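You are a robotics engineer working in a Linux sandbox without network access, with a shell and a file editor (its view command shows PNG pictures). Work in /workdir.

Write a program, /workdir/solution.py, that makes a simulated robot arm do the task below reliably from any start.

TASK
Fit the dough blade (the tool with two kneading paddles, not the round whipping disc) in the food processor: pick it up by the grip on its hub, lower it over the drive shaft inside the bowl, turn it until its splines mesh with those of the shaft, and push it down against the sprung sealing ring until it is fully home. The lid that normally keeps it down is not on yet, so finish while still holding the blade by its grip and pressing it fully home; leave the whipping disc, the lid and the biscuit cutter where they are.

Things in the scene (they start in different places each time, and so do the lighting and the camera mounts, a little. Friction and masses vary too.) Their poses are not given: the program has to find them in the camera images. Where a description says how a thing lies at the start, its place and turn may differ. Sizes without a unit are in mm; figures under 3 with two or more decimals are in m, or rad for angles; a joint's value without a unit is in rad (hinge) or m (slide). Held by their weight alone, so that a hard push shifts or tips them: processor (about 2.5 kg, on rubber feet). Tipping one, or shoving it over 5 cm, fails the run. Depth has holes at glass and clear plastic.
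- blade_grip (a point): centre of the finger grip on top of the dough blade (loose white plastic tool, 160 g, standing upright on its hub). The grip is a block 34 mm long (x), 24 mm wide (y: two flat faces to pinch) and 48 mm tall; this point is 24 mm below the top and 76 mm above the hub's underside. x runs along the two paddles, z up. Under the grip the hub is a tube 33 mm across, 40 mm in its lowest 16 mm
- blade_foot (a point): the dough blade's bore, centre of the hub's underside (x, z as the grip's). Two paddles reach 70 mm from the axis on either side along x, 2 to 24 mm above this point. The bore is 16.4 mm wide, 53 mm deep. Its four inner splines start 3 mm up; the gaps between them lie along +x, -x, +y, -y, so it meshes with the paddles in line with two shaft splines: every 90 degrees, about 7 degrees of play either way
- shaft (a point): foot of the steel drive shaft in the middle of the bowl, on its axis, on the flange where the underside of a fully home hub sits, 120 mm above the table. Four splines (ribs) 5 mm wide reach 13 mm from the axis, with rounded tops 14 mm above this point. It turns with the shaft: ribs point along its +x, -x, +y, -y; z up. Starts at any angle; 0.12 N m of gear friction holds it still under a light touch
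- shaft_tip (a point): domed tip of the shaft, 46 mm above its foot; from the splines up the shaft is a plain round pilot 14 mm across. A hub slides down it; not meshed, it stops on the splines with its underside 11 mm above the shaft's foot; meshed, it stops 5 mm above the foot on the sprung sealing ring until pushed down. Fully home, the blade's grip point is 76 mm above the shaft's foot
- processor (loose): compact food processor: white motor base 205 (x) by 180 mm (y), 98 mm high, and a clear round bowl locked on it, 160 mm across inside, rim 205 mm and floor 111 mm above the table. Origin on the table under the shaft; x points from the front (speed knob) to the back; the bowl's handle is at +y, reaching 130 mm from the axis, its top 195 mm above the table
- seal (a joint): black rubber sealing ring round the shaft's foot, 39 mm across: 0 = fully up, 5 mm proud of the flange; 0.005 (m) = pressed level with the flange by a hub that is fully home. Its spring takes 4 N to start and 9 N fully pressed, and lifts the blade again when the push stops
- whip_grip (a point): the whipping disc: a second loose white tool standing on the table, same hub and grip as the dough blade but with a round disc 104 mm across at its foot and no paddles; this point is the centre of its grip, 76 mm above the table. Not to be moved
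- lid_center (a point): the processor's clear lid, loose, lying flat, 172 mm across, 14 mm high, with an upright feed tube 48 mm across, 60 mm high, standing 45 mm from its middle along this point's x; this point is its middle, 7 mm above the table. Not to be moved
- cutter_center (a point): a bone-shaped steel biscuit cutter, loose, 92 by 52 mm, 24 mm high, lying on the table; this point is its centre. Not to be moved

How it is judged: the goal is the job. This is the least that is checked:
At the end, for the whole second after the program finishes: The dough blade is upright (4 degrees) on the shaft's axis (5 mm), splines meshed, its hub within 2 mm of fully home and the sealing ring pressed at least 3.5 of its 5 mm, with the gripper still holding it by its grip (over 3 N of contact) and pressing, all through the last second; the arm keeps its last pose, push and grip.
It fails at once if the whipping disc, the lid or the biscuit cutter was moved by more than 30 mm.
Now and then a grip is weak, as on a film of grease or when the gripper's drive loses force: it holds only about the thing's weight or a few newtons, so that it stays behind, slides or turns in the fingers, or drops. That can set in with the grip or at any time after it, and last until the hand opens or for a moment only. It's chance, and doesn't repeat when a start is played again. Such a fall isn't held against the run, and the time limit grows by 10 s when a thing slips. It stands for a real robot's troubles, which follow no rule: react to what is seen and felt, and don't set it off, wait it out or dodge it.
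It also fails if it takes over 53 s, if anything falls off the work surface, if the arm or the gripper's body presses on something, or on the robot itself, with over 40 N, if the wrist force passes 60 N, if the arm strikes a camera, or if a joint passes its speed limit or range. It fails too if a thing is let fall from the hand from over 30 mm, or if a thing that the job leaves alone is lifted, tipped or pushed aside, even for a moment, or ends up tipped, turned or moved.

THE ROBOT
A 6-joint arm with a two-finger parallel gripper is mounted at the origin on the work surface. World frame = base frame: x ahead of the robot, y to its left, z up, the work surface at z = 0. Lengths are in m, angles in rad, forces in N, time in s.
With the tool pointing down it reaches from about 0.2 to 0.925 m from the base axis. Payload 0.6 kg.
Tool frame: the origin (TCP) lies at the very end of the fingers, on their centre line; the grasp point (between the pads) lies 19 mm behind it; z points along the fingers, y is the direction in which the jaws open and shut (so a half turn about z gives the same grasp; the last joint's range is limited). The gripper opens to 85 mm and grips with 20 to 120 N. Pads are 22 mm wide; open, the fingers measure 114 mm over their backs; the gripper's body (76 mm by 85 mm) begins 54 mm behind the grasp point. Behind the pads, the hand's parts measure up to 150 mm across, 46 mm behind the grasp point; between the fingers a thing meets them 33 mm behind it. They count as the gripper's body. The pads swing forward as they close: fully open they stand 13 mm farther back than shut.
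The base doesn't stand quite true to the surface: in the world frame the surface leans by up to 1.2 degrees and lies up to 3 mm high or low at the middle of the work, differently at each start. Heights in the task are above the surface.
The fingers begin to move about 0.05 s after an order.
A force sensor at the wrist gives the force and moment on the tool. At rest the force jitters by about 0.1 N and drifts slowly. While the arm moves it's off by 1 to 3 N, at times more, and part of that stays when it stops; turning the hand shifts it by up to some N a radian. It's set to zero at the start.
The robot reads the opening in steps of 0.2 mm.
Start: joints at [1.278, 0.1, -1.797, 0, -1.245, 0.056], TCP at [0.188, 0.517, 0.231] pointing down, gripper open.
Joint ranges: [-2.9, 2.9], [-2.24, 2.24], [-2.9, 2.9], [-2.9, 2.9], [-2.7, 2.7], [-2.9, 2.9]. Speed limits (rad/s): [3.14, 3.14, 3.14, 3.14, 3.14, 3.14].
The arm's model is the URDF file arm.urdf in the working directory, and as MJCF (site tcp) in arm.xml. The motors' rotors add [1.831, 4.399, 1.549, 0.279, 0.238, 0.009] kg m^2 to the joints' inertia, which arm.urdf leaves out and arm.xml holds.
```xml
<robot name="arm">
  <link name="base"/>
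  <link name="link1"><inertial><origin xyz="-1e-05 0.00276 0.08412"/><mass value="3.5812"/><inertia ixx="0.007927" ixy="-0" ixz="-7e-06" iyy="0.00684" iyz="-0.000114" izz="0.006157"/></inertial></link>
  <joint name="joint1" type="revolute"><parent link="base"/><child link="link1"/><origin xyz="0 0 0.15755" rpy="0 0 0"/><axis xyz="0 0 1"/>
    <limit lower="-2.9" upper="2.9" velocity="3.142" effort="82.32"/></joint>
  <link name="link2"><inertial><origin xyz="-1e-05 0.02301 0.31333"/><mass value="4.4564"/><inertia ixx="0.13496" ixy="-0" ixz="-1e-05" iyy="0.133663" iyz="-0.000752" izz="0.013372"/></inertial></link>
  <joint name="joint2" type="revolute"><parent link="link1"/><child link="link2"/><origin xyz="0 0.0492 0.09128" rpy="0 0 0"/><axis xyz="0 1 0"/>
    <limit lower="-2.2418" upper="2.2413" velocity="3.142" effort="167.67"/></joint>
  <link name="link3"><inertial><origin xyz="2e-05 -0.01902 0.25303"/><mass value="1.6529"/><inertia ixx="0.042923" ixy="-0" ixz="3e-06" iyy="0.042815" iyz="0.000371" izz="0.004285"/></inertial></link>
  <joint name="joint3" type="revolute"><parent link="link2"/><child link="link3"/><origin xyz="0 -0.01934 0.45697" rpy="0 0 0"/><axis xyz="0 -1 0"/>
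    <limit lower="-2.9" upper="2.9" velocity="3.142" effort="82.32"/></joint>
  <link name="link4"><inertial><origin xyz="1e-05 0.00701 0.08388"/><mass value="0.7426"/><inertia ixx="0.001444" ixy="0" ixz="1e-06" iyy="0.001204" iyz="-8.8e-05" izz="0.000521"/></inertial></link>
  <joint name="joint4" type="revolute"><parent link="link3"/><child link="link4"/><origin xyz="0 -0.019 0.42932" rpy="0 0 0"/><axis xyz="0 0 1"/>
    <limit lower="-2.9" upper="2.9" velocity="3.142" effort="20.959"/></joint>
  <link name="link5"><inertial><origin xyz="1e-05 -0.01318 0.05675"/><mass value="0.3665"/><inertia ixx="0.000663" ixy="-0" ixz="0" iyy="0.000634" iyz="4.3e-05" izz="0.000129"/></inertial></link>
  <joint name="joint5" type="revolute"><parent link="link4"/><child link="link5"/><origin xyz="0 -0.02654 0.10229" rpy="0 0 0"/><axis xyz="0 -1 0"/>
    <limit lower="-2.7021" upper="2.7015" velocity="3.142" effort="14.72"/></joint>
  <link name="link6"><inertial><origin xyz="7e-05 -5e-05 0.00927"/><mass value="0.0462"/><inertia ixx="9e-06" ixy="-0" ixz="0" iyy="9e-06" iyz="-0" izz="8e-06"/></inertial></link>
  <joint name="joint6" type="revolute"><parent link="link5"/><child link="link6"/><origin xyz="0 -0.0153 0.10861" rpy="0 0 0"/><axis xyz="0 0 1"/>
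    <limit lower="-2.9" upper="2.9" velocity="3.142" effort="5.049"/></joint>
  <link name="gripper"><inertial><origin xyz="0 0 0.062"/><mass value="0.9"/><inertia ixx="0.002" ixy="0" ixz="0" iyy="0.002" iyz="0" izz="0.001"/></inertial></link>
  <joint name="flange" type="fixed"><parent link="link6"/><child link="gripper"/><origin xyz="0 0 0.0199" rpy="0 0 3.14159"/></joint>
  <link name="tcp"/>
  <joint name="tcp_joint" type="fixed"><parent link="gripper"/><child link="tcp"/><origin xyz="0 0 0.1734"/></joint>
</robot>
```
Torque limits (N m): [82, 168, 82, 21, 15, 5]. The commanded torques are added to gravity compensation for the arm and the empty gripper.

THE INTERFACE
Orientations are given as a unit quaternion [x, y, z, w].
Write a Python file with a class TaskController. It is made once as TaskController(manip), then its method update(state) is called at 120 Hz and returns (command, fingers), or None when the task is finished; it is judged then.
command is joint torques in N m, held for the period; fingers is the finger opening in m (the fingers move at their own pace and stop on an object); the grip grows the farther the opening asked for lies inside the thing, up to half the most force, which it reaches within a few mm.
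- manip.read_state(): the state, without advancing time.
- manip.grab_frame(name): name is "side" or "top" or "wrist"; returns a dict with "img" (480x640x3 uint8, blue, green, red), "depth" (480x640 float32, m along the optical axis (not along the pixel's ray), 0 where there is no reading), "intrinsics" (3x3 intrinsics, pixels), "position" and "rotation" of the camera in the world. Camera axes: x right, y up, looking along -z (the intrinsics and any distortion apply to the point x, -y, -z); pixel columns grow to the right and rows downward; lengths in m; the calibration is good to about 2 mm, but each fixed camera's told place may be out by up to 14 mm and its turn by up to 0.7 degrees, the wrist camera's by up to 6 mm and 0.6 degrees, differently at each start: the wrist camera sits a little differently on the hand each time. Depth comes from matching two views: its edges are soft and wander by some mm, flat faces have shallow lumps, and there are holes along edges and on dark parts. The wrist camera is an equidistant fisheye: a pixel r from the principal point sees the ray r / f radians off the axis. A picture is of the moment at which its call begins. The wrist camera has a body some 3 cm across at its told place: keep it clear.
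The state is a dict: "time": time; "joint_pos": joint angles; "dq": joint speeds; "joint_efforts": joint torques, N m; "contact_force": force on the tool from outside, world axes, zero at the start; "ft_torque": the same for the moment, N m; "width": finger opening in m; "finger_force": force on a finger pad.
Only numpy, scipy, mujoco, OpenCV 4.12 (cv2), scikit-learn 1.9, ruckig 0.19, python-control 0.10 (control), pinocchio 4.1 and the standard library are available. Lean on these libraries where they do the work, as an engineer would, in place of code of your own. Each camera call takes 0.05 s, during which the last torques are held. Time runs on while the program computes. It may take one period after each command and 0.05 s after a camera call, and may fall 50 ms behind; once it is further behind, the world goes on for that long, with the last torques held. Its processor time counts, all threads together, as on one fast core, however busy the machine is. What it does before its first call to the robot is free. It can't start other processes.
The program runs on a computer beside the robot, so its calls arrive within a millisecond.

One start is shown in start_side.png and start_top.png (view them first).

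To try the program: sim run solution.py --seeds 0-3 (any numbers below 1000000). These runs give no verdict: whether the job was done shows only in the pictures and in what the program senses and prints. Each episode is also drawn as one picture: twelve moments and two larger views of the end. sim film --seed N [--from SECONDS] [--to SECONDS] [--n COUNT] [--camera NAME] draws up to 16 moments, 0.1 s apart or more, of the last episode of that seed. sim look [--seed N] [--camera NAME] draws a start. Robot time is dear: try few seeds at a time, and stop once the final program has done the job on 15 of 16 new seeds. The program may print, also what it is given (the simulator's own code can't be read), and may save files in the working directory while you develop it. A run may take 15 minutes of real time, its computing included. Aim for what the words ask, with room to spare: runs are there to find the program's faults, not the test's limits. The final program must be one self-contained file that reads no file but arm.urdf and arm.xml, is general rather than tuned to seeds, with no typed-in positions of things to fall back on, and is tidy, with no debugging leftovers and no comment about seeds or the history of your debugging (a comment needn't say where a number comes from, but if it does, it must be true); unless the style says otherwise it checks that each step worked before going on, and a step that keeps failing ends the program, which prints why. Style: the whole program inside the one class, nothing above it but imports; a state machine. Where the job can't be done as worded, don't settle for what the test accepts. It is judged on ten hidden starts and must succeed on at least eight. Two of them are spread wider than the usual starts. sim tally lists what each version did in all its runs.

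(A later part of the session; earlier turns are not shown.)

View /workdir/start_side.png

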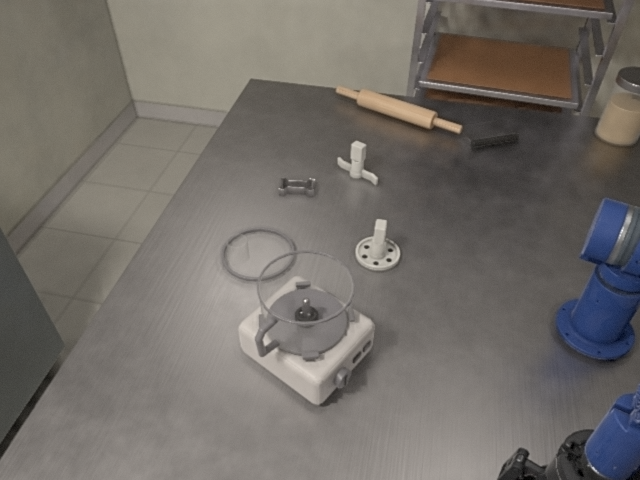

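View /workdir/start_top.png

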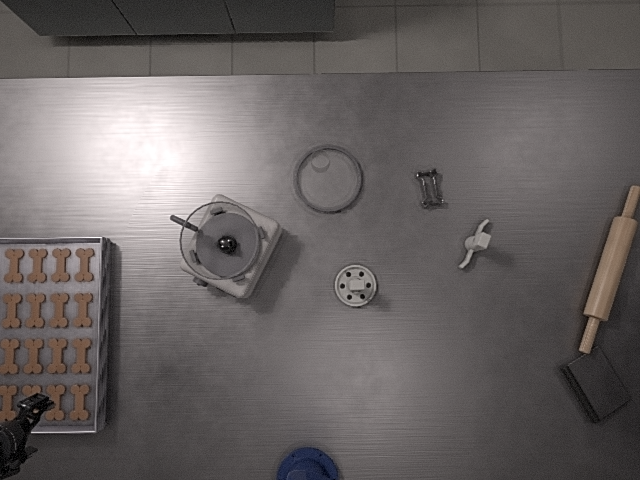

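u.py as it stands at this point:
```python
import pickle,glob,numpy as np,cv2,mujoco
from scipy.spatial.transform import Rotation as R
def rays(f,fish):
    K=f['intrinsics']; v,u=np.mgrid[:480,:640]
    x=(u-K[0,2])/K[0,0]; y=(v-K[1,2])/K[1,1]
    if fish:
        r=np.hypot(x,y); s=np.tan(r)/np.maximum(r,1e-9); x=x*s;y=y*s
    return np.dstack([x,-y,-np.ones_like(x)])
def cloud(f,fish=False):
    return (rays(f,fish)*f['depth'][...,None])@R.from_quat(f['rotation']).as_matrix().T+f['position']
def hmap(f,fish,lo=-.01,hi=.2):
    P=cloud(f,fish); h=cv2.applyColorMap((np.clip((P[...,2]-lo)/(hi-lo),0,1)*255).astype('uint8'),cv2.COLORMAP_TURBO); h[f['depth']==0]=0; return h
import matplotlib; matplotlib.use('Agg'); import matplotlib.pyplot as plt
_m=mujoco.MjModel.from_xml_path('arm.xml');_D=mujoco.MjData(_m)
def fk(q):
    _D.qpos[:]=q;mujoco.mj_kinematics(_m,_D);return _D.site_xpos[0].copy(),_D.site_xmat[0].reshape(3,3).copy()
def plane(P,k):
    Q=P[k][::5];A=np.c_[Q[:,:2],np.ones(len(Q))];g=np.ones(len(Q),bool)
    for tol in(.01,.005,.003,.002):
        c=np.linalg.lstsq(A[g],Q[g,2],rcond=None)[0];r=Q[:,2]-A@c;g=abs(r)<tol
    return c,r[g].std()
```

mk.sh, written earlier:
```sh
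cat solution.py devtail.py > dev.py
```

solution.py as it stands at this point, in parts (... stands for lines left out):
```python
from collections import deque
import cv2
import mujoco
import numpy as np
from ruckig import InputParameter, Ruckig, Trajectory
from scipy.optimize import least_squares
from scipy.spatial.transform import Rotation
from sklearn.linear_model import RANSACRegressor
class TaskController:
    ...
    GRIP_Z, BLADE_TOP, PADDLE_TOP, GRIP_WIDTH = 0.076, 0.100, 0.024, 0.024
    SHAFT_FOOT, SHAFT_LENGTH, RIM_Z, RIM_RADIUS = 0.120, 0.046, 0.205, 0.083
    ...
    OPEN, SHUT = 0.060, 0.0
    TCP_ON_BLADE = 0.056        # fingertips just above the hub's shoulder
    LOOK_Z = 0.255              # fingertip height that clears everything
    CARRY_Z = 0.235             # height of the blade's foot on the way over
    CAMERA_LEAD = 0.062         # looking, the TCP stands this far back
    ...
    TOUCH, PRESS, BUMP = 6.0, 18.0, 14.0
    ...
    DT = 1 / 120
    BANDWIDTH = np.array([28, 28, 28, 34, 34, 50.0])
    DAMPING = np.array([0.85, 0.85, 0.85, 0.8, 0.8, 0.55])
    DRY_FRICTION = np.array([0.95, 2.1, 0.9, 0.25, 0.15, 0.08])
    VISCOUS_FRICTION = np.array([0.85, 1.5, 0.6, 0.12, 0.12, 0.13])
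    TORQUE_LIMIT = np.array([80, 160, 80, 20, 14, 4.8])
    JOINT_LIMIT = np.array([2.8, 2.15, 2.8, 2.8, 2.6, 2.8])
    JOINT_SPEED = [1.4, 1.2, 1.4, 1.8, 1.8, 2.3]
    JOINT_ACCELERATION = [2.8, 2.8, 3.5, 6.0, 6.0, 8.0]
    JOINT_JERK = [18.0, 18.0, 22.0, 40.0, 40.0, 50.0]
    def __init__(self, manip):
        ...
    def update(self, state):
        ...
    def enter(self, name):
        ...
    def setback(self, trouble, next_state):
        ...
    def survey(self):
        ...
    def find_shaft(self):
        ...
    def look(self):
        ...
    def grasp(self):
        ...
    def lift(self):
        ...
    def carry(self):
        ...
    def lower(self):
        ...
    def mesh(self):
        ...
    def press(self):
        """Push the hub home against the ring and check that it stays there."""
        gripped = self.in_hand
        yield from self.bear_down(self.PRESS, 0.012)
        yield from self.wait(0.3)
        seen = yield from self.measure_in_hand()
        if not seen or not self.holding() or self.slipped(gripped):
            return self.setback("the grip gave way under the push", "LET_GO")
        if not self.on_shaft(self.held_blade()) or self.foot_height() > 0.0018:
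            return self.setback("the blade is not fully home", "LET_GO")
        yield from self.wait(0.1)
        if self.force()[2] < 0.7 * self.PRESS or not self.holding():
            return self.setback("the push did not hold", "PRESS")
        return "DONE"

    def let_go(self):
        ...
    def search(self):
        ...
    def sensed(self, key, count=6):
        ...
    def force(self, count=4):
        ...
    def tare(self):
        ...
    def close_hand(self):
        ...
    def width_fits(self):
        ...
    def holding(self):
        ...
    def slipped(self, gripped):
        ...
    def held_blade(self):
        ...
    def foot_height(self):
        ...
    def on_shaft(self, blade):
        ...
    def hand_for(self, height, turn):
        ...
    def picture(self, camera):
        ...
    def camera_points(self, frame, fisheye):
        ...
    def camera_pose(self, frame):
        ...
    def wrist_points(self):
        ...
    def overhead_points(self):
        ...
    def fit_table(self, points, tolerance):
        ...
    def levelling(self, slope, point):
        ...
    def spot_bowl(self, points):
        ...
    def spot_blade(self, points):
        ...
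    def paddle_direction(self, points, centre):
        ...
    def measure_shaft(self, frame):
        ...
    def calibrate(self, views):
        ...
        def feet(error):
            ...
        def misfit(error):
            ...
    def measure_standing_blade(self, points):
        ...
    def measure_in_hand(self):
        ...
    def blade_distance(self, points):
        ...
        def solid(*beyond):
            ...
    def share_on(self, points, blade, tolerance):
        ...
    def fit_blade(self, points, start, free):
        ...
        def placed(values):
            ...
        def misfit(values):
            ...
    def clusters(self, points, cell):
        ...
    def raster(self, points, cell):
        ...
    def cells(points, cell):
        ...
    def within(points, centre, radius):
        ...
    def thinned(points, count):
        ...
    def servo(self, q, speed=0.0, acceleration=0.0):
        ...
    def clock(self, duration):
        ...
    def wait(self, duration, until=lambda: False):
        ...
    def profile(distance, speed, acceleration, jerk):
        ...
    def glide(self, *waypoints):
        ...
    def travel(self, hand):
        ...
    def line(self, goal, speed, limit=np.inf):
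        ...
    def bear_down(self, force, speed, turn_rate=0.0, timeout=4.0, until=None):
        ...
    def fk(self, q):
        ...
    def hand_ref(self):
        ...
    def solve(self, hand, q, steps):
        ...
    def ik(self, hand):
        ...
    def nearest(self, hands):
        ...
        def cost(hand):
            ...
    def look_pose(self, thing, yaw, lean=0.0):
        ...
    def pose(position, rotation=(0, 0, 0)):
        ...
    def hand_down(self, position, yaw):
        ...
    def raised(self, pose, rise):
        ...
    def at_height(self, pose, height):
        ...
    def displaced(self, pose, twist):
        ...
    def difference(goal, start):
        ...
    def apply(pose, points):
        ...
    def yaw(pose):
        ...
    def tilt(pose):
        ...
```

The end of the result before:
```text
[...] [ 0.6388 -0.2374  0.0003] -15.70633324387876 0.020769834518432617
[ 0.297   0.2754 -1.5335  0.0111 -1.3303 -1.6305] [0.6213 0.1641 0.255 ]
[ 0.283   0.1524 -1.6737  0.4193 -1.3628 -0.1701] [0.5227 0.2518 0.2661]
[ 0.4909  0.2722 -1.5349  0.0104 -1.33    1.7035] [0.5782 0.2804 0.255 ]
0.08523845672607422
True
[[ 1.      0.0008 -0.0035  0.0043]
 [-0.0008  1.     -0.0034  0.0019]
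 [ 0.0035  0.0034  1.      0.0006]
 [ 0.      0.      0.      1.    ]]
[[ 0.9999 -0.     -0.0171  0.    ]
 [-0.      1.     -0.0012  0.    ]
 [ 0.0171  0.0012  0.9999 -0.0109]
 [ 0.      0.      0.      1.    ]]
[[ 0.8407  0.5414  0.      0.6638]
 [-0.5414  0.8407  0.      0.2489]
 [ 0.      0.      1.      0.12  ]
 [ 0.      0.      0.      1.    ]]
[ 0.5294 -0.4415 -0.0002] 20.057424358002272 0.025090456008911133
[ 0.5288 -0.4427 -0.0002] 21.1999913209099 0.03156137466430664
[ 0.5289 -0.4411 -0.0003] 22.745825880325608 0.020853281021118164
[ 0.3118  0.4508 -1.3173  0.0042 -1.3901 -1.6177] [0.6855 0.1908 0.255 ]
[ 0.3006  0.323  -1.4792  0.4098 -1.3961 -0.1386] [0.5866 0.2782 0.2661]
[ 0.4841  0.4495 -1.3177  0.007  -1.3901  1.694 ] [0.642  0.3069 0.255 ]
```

```bash
cd /workdir; sh mk.sh; sim run dev.py --seeds 0-2
```

```text
seed 0: ran (17.64 s, 0.06 s of it while the program computed)
  peaks (forces smoothed over 0.04 s; joint_speed as a share of its limit): {'wrist_N': 18.6, 'joint_speed': 0.69}
  printed:
    cal [-2.33  3.37 -0.81] [ 0.17 -0.48 -0.29] res 0.02 ribs [15.13 12.97 14.17] shaft [0.6  0.22] blade [ 0.64 -0.24]
      8.9 GRASP True sh 0.98 ih [-1.37  0.   55.44] sw 0.5 rel [  36.85 -459.56 -118.93] F [ 0.37 -0.3   2.84] w 23.4 ff 60
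      9.5 LIFT True sh 1.00 ih [-1.17  0.   55.78] sw 0.3 rel [  36.49 -459.22 -105.08] F [-0.03 -0.07 -1.61] w 23.4 ff 60
      11.3 CARRY True sh 0.98 ih [-1.56  0.   55.34] sw 0.7 rel [ -0.64  -0.02 115.06] F [-0.55  1.86 -1.81] w 23.4 ff 59
      15.1 LOWER True sh 0.98 ih [-1.26  0.   55.62] sw 0.4 rel [ 0.23 -0.23  4.93] F [-0.29 -0.54  5.14] w 23.4 ff 60
      16.2 PRESS True sh 0.98 ih [-1.39  0.   55.7 ] sw 0.5 rel [ 0.31 -0.23  1.1 ] F [-0.61 -0.71 19.8 ] w 23.4 ff 62
    Done: the blade is meshed, held and pressed home.
    run_599_222.pkl SURVEY@0.0 FIND_SHAFT@0.0 LOOK@4.6 GRASP@6.1 LIFT@8.9 CARRY@9.5 LOWER@11.3 PRESS@15.1 DONE@16.3
seed 1: ran (17.96 s, 0.07 s of it while the program computed)
  peaks (forces smoothed over 0.04 s; joint_speed as a share of its limit): {'wrist_N': 20.46, 'joint_speed': 0.69}
  printed:
    cal [ 4.35  2.25 -0.51] [ 0.2  -0.17 -0.16] res 0.02 ribs [-34.01 -33.52 -33.34] shaft [0.66 0.25] blade [ 0.52 -0.42]
      9.0 GRASP True sh 1.00 ih [-0.53  0.   56.08] sw 0.2 rel [-135.2  -690.92 -119.74] F [0.51 0.01 2.43] w 23.4 ff 59
      9.6 LIFT True sh 1.00 ih [-0.6   0.   56.01] sw 0.3 rel [-135.67 -690.76 -105.41] F [ 0.17  0.11 -1.75] w 23.4 ff 59
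      11.6 CARRY True sh 1.00 ih [-0.52  0.   56.02] sw 0.3 rel [  0.03  -0.35 114.69] F [-2.6  -3.58 -1.66] w 23.4 ff 59
      15.4 LOWER True sh 0.99 ih [-0.58  0.   56.04] sw 0.3 rel [-0.1  -0.36  4.31] F [ 0.11 -0.47  5.  ] w 23.4 ff 59
      16.5 PRESS True sh 0.99 ih [-0.83  0.   55.8 ] sw 0.5 rel [-0.2  -0.25  0.72] F [-0.41 -1.15 20.28] w 23.4 ff 61
    Done: the blade is meshed, held and pressed home.
    run_663_248.pkl SURVEY@0.0 FIND_SHAFT@0.0 LOOK@4.6 GRASP@6.3 LIFT@9.0 CARRY@9.6 LOWER@11.6 PRESS@15.4 DONE@16.7
seed 2: ran (17.77 s, 0.06 s of it while the program computed)
  peaks (forces smoothed over 0.04 s; joint_speed as a share of its limit): {'wrist_N': 17.47, 'joint_speed': 0.69}
  printed:
    cal [-0.09  4.27  1.74] [0.04 0.14 0.25] res 0.03 ribs [-11.6  -15.3  -13.54] shaft [0.43 0.11] blade [ 0.5  -0.31]
      9.0 GRASP True sh 1.00 ih [-1.    0.   55.81] sw 0.4 rel [  61.74 -425.24 -119.32] F [ 0.73 -0.03  2.43] w 23.4 ff 60
      9.7 LIFT True sh 1.00 ih [-0.84  0.   56.03] sw 0.2 rel [  61.22 -424.79 -105.29] F [ 0.1  -0.29 -1.83] w 23.4 ff 60
      11.5 CARRY True sh 0.99 ih [-1.03  0.   55.83] sw 0.4 rel [ -0.05   0.42 114.85] F [ 0.13 -0.47 -1.88] w 23.4 ff 60
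      15.3 LOWER True sh 0.99 ih [-1.11  0.   55.74] sw 0.5 rel [-0.13 -0.26  4.51] F [-0.59 -0.01  5.2 ] w 23.4 ff 60
      16.3 PRESS True sh 0.99 ih [-0.97  0.   55.9 ] sw 0.4 rel [-0.14 -0.44  0.86] F [-2.22 -0.97 18.89] w 23.4 ff 62
    Done: the blade is meshed, held and pressed home.
    run_431_108.pkl SURVEY@0.0 FIND_SHAFT@0.0 LOOK@4.8 GRASP@6.3 LIFT@9.0 CARRY@9.7 LOWER@11.5 PRESS@15.3 DONE@16.5
seed 0 drawn, picture: /workdir/pics/film_8_0.png
seed 1 drawn, picture: /workdir/pics/film_8_1.png
seed 2 drawn, picture: /workdir/pics/film_8_2.png
3 run
```

```bash
cd /workdir; cat > pl.py <<'E'
from u import *
import sys
fr,L,ev=pickle.load(open('data/'+sys.argv[1],'rb'));t0=float(sys.argv[2]);t1=float(sys.argv[3]) if len(sys.argv)>3 else 99
L=L[(L[:,0]>t0)&(L[:,0]<t1)];t=L[:,0]
f,a=plt.subplots(5,1,figsize=(16,13),sharex=True)
a[0].plot(t,L[:,23]*1e3,'.-');a[1].plot(t,(L[:,21:24]-L[:,24:27])*1e3);a[2].plot(t,L[:,13:16]-L[:,27:30]);a[2].plot(t,L[:,30],'k');a[3].plot(t,L[:,16:19]);a[4].plot(t,L[:,19]*1e3,t,L[:,20])
for x in a:
    x.grid()
    for e,n in ev:
        if t0<e<t1:x.axvline(e,c='m')
plt.tight_layout();plt.savefig('p.png',dpi=90)
E
python pl.py run_599_222.pkl 12.6
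```

View /workdir/p.png

View /workdir/pics/film_8_0.png

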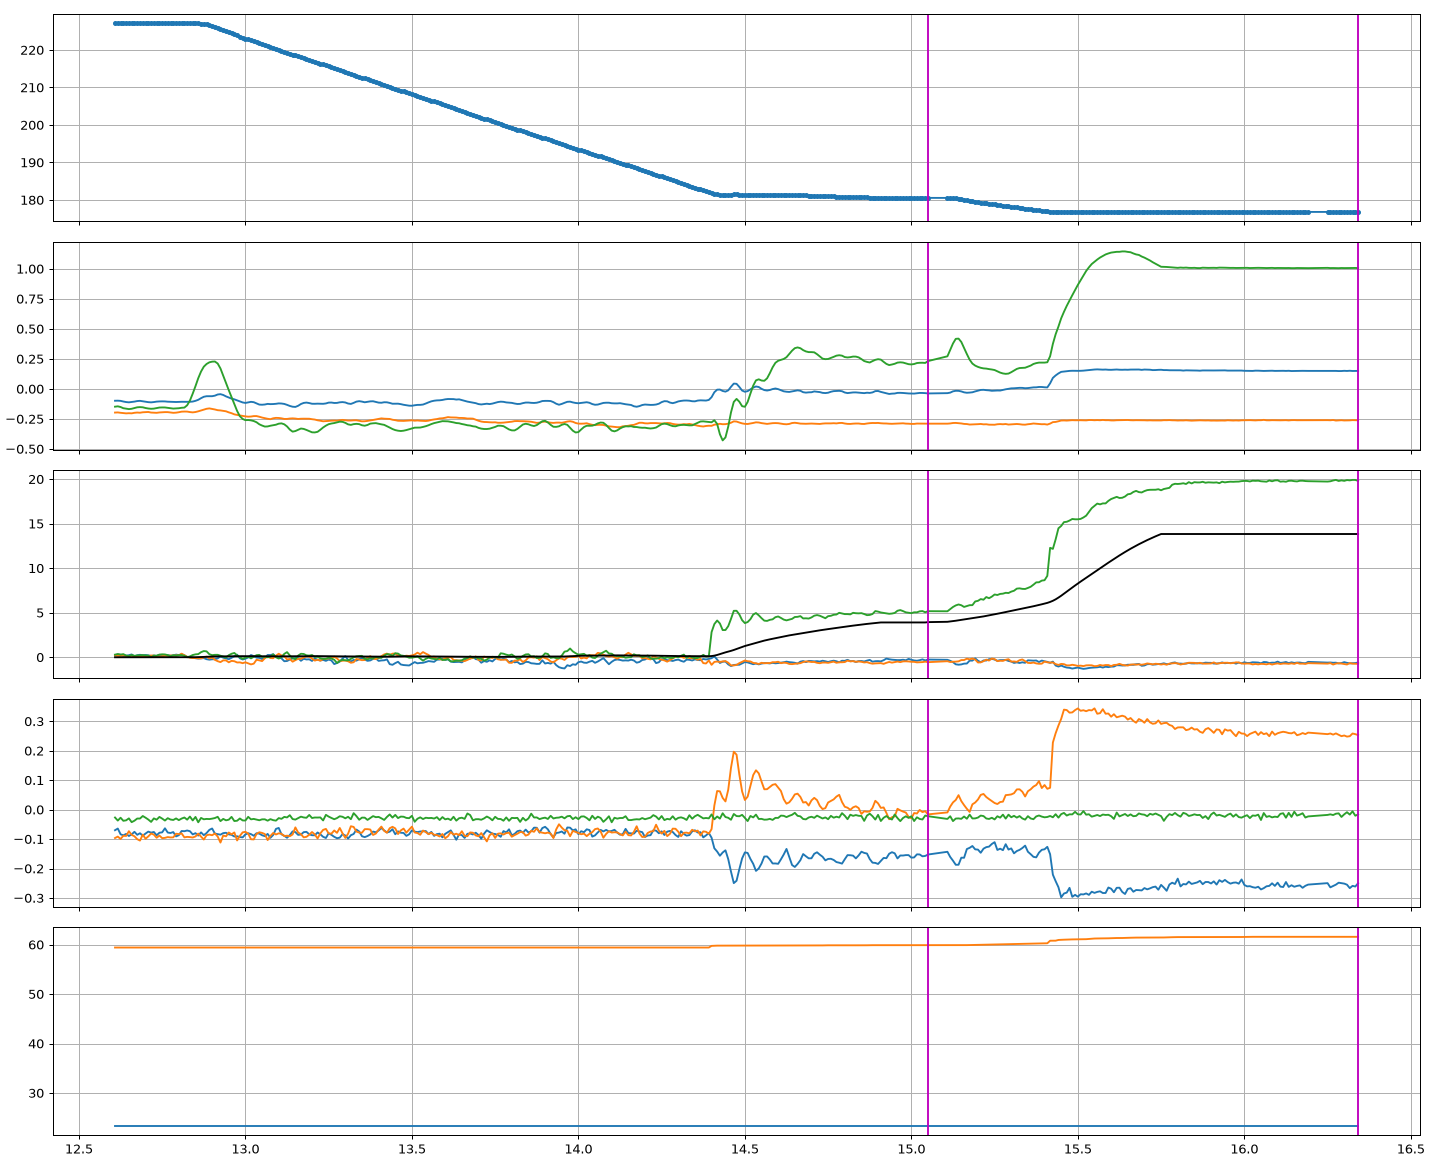

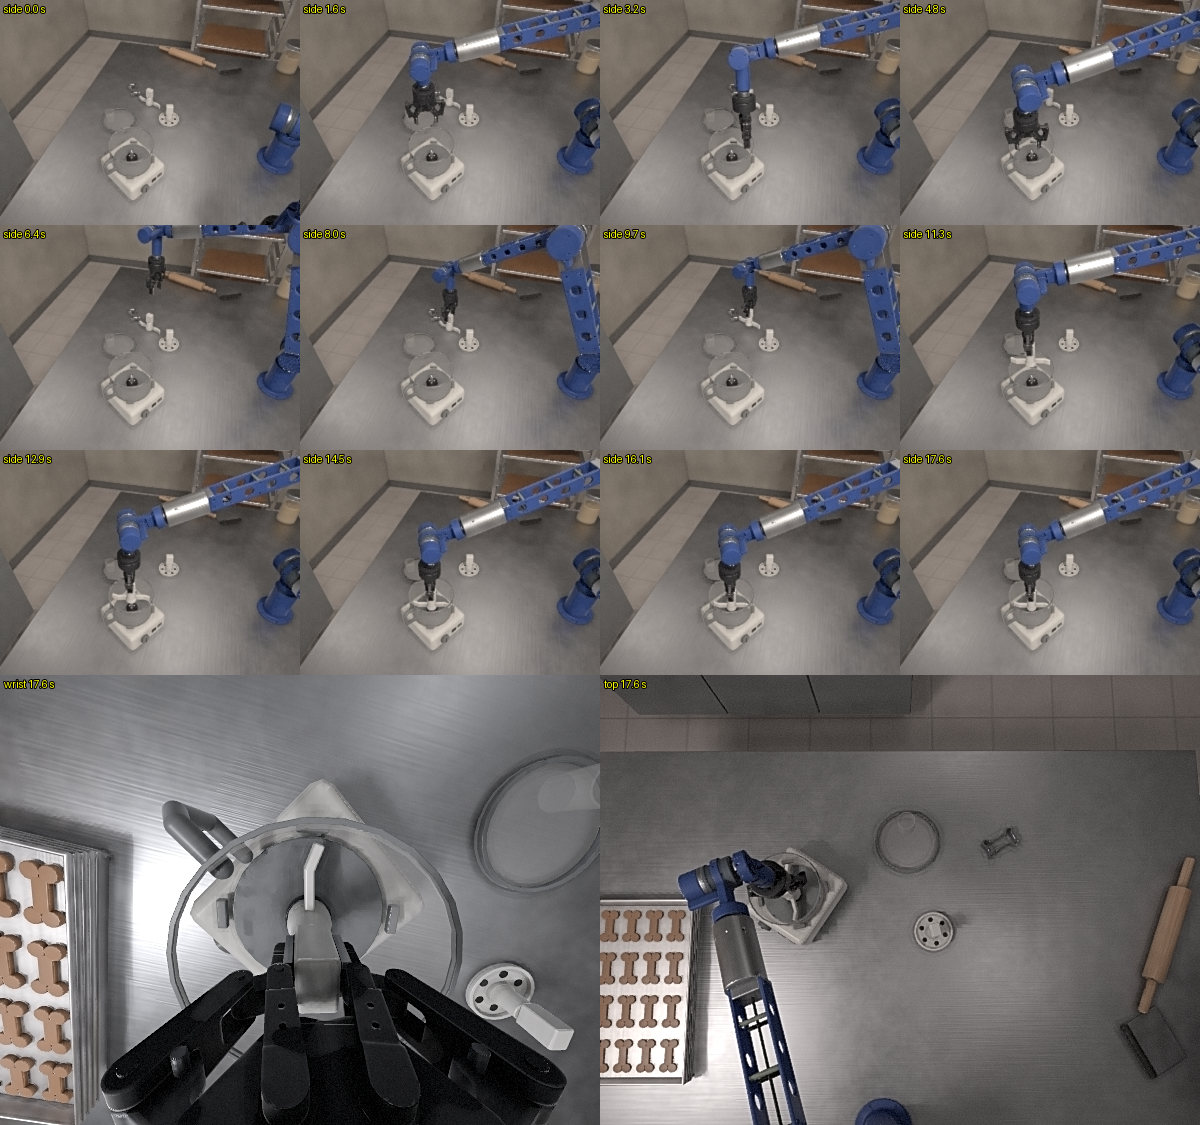

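```bash
cd /workdir; sed -i 's/self.foot_height() > 0.0018/self.foot_height() > 0.0025/' solution.py; sh mk.sh; sim run dev.py --seeds 3-8 | cut -c1-190
```

```text
seed 3: ran (17.77 s, 0.07 s of it while the program computed)
  peaks (forces smoothed over 0.04 s; joint_speed as a share of its limit): {'wrist_N': 19.07, 'joint_speed': 0.69}
  printed:
    cal [-0.33  0.05 -2.45] [ 0.21 -0.32 -0.08] res 0.03 ribs [13.06 13.03 13.36] shaft [0.56 0.14] blade [ 0.52 -0.33]
      9.0 GRASP True sh 1.00 ih [-1.41  0.   55.86] sw 0.3 rel [ -33.27 -463.22 -119.51] F [ 0.22 -0.22  3.1 ] w 23.4 ff 60
      9.6 LIFT True sh 0.99 ih [-1.24  0.   56.02] sw 0.2 rel [ -33.75 -462.78 -105.41] F [-0.08 -0.12 -1.49] w 23.4 ff 60
      11.5 CARRY True sh 0.99 ih [-1.37  0.   55.91] sw 0.2 rel [ -0.26   0.21 114.85] F [ 0.19 -0.22 -1.65] w 23.4 ff 60
      15.2 LOWER True sh 0.99 ih [-1.51  0.   55.7 ] sw 0.3 rel [-0.29  0.22  4.71] F [-0.95 -0.37  5.12] w 23.4 ff 60
      16.3 PRESS True sh 0.99 ih [-1.37  0.   55.89] sw 0.3 rel [-0.22  0.02  0.66] F [-1.97 -1.19 19.61] w 23.4 ff 62
    Done: the blade is meshed, held and pressed home.
    run_558_143.pkl SURVEY@0.0 FIND_SHAFT@0.0 LOOK@4.8 GRASP@6.2 LIFT@9.0 CARRY@9.6 LOWER@11.5 PRESS@15.2 DONE@16.5
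seed 4: ran (17.99 s, 0.07 s of it while the program computed)
  peaks (forces smoothed over 0.04 s; joint_speed as a share of its limit): {'wrist_N': 19.13, 'joint_speed': 0.69}
  printed:
    cal [ 0.5  -2.61  3.94] [ 0.21 -0.1  -0.32] res 0.08 ribs [-4.09 -2.12 -1.85] shaft [0.53 0.21] blade [ 0.53 -0.25]
      9.1 GRASP True sh 0.99 ih [-0.63  0.   55.78] sw 0.1 rel [  12.74 -464.36 -119.49] F [ 0.65 -0.7   3.24] w 23.4 ff 59
      9.8 LIFT True sh 0.99 ih [-0.93  0.   55.68] sw 0.5 rel [  11.8  -464.35 -105.14] F [ 0.03 -0.44 -1.64] w 23.4 ff 59
      11.6 CARRY True sh 1.00 ih [-0.57  0.   55.83] sw 0.1 rel [ -0.12   0.06 114.54] F [ 0.49 -2.27 -1.69] w 23.4 ff 59
      15.4 LOWER True sh 0.99 ih [-0.74  0.   55.81] sw 0.3 rel [-0.16 -0.43  4.54] F [-0.26 -0.16  5.08] w 23.4 ff 59
      16.5 PRESS True sh 0.99 ih [-0.74  0.   55.71] sw 0.3 rel [-0.09 -0.38  0.81] F [-1.67 -0.09 19.99] w 23.4 ff 61
    Done: the blade is meshed, held and pressed home.
    run_528_206.pkl SURVEY@0.0 FIND_SHAFT@0.0 LOOK@4.7 GRASP@6.4 LIFT@9.1 CARRY@9.8 LOWER@11.6 PRESS@15.4 DONE@16.7
seed 5: ran (17.72 s, 0.08 s of it while the program computed)
  peaks (forces smoothed over 0.04 s; joint_speed as a share of its limit): {'wrist_N': 18.9, 'joint_speed': 0.69}
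  printed:
    cal [-1.23 -4.41  0.69] [ 0.03 -0.09  0.24] res 0.05 ribs [27.54 26.68 28.76] shaft [0.54 0.3 ] blade [ 0.46 -0.18]
      8.8 GRASP True sh 1.00 ih [-0.58  0.   56.3 ] sw 0.3 rel [ -73.02 -486.22 -119.91] F [ 0.44 -0.01  3.2 ] w 23.4 ff 60
      9.5 LIFT True sh 0.99 ih [-0.67  0.   56.07] sw 0.4 rel [ -73.56 -485.55 -105.37] F [ 0.1   0.25 -1.56] w 23.4 ff 60
      11.4 CARRY True sh 1.00 ih [-0.65  0.   56.23] sw 0.3 rel [ -0.23   0.1  114.44] F [ 0.84  0.78 -1.78] w 23.4 ff 59
      15.1 LOWER True sh 0.99 ih [-0.56  0.   56.35] sw 0.2 rel [ 0.07 -0.59  4.03] F [-0.28 -0.42  5.23] w 23.4 ff 60
      16.3 PRESS True sh 0.99 ih [-0.74  0.   56.26] sw 0.4 rel [ 0.05 -0.48  0.41] F [-0.81 -2.03 19.86] w 23.4 ff 62
    Done: the blade is meshed, held and pressed home.
    run_538_304.pkl SURVEY@0.0 FIND_SHAFT@0.0 LOOK@4.6 GRASP@6.1 LIFT@8.8 CARRY@9.5 LOWER@11.4 PRESS@15.1 DONE@16.4
seed 6: ran (17.55 s, 0.07 s of it while the program computed)
  peaks (forces smoothed over 0.04 s; joint_speed as a share of its limit): {'wrist_N': 19.65, 'joint_speed': 0.69}
  printed:
    cal [-1.62  1.04 -4.15] [ 0.23 -0.21 -0.19] res 0.06 ribs [35.28 35.6  34.66] shaft [0.54 0.21] blade [ 0.44 -0.07]
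      8.9 GRASP True sh 1.00 ih [-0.79  0.   56.12] sw 0.3 rel [ -94.92 -269.83 -119.85] F [0.63 0.05 2.86] w 23.4 ff 59
      9.5 LIFT True sh 1.00 ih [-0.55  0.   56.26] sw 0.1 rel [ -95.31 -269.74 -105.55] F [ 0.06 -0.24 -1.74] w 23.4 ff 59
      11.2 CARRY True sh 1.00 ih [-0.86  0.   56.  ] sw 0.4 rel [ -0.45  -0.55 115.04] F [-0.39  1.41 -1.6 ] w 23.4 ff 59
      15.0 LOWER True sh 1.00 ih [-0.82  0.   56.3 ] sw 0.3 rel [ 0.09 -0.4   3.7 ] F [-0.11  0.39  5.3 ] w 23.4 ff 59
      16.1 PRESS True sh 0.99 ih [-0.73  0.   56.28] sw 0.2 rel [ 0.32 -0.26  0.24] F [-0.53  0.39 20.02] w 23.4 ff 61
    Done: the blade is meshed, held and pressed home.
    run_539_205.pkl SURVEY@0.0 FIND_SHAFT@0.0 LOOK@4.7 GRASP@6.1 LIFT@8.9 CARRY@9.5 LOWER@11.2 PRESS@15.0 DONE@16.2
seed 7: ran (17.75 s)
  peaks (forces smoothed over 0.04 s; joint_speed as a share of its limit): {'wrist_N': 18.86, 'joint_speed': 0.69}
  printed:
    cal [ 2.73 -0.14 -1.33] [ 0.39  0.12 -0.26] res 0.06 ribs [-23.29 -22.82 -22.93] shaft [0.57 0.24] blade [ 0.53 -0.27]
      8.9 GRASP True sh 1.00 ih [-0.6   0.   55.67] sw 0.3 rel [ -38.67 -510.5  -119.29] F [ 0.51 -0.43  2.55] w 23.4 ff 60
      9.6 LIFT True sh 1.00 ih [-0.5   0.   55.81] sw 0.3 rel [ -39.03 -509.87 -105.16] F [-0.18 -0.14 -2.12] w 23.4 ff 59
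      11.5 CARRY True sh 1.00 ih [-0.42  0.   55.73] sw 0.2 rel [ -0.23   0.18 114.73] F [ 0.6   1.18 -1.96] w 23.4 ff 59
      15.2 LOWER True sh 0.99 ih [-0.52  0.   55.78] sw 0.3 rel [-0.09 -0.45  4.35] F [-0.62 -0.63  5.06] w 23.4 ff 60
      16.3 PRESS True sh 0.99 ih [-0.85  0.   55.5 ] sw 0.6 rel [-0.16 -0.69  1.09] F [-2.29 -0.66 19.83] w 23.4 ff 62
    Done: the blade is meshed, held and pressed home.
    run_565_238.pkl SURVEY@0.0 FIND_SHAFT@0.0 LOOK@4.6 GRASP@6.2 LIFT@8.9 CARRY@9.6 LOWER@11.5 PRESS@15.2 DONE@16.4
seed 8: ran (17.7 s)
  peaks (forces smoothed over 0.04 s; joint_speed as a share of its limit): {'wrist_N': 19.42, 'joint_speed': 0.69}
  printed:
    cal [ 2.86  1.7  -0.87] [0.15 0.16 0.29] res 0.03 ribs [-7.32 -7.19 -8.67] shaft [0.52 0.27] blade [ 0.51 -0.2 ]
      8.8 GRASP True sh 1.00 ih [-1.    0.   55.48] sw 0.5 rel [ -17.29 -466.37 -119.24] F [ 0.71 -0.03  2.74] w 23.4 ff 60
      9.5 LIFT True sh 1.00 ih [-1.05  0.   55.57] sw 0.5 rel [ -17.96 -466.25 -104.96] F [-0.22  0.2  -1.61] w 23.4 ff 60
      11.4 CARRY True sh 1.00 ih [-1.03  0.   55.54] sw 0.5 rel [  0.03  -0.25 114.78] F [ 1.63 -3.64 -1.7 ] w 23.4 ff 59
      15.1 LOWER True sh 1.00 ih [-1.18  0.   55.49] sw 0.6 rel [ 0.05 -0.56  4.61] F [-0.38  0.17  5.13] w 23.4 ff 60
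      16.2 PRESS True sh 1.00 ih [-1.04  0.   55.64] sw 0.5 rel [ 0.14 -0.29  0.94] F [-1.05  0.54 19.75] w 23.4 ff 62
    Done: the blade is meshed, held and pressed home.
    run_521_274.pkl SURVEY@0.0 FIND_SHAFT@0.0 LOOK@4.5 GRASP@6.1 LIFT@8.8 CARRY@9.5 LOWER@11.4 PRESS@15.1 DONE@16.4
seed 3 drawn, picture: /workdir/pics/film_14_3.png
seed 4 drawn, picture: /workdir/pics/film_14_4.png
seed 5 drawn, picture: /workdir/pics/film_14_5.png
seed 6 drawn, picture: /workdir/pics/film_14_6.png
seed 7 drawn, picture: /workdir/pics/film_14_7.png
seed 8 drawn, picture: /workdir/pics/film_14_8.png
6 run
```

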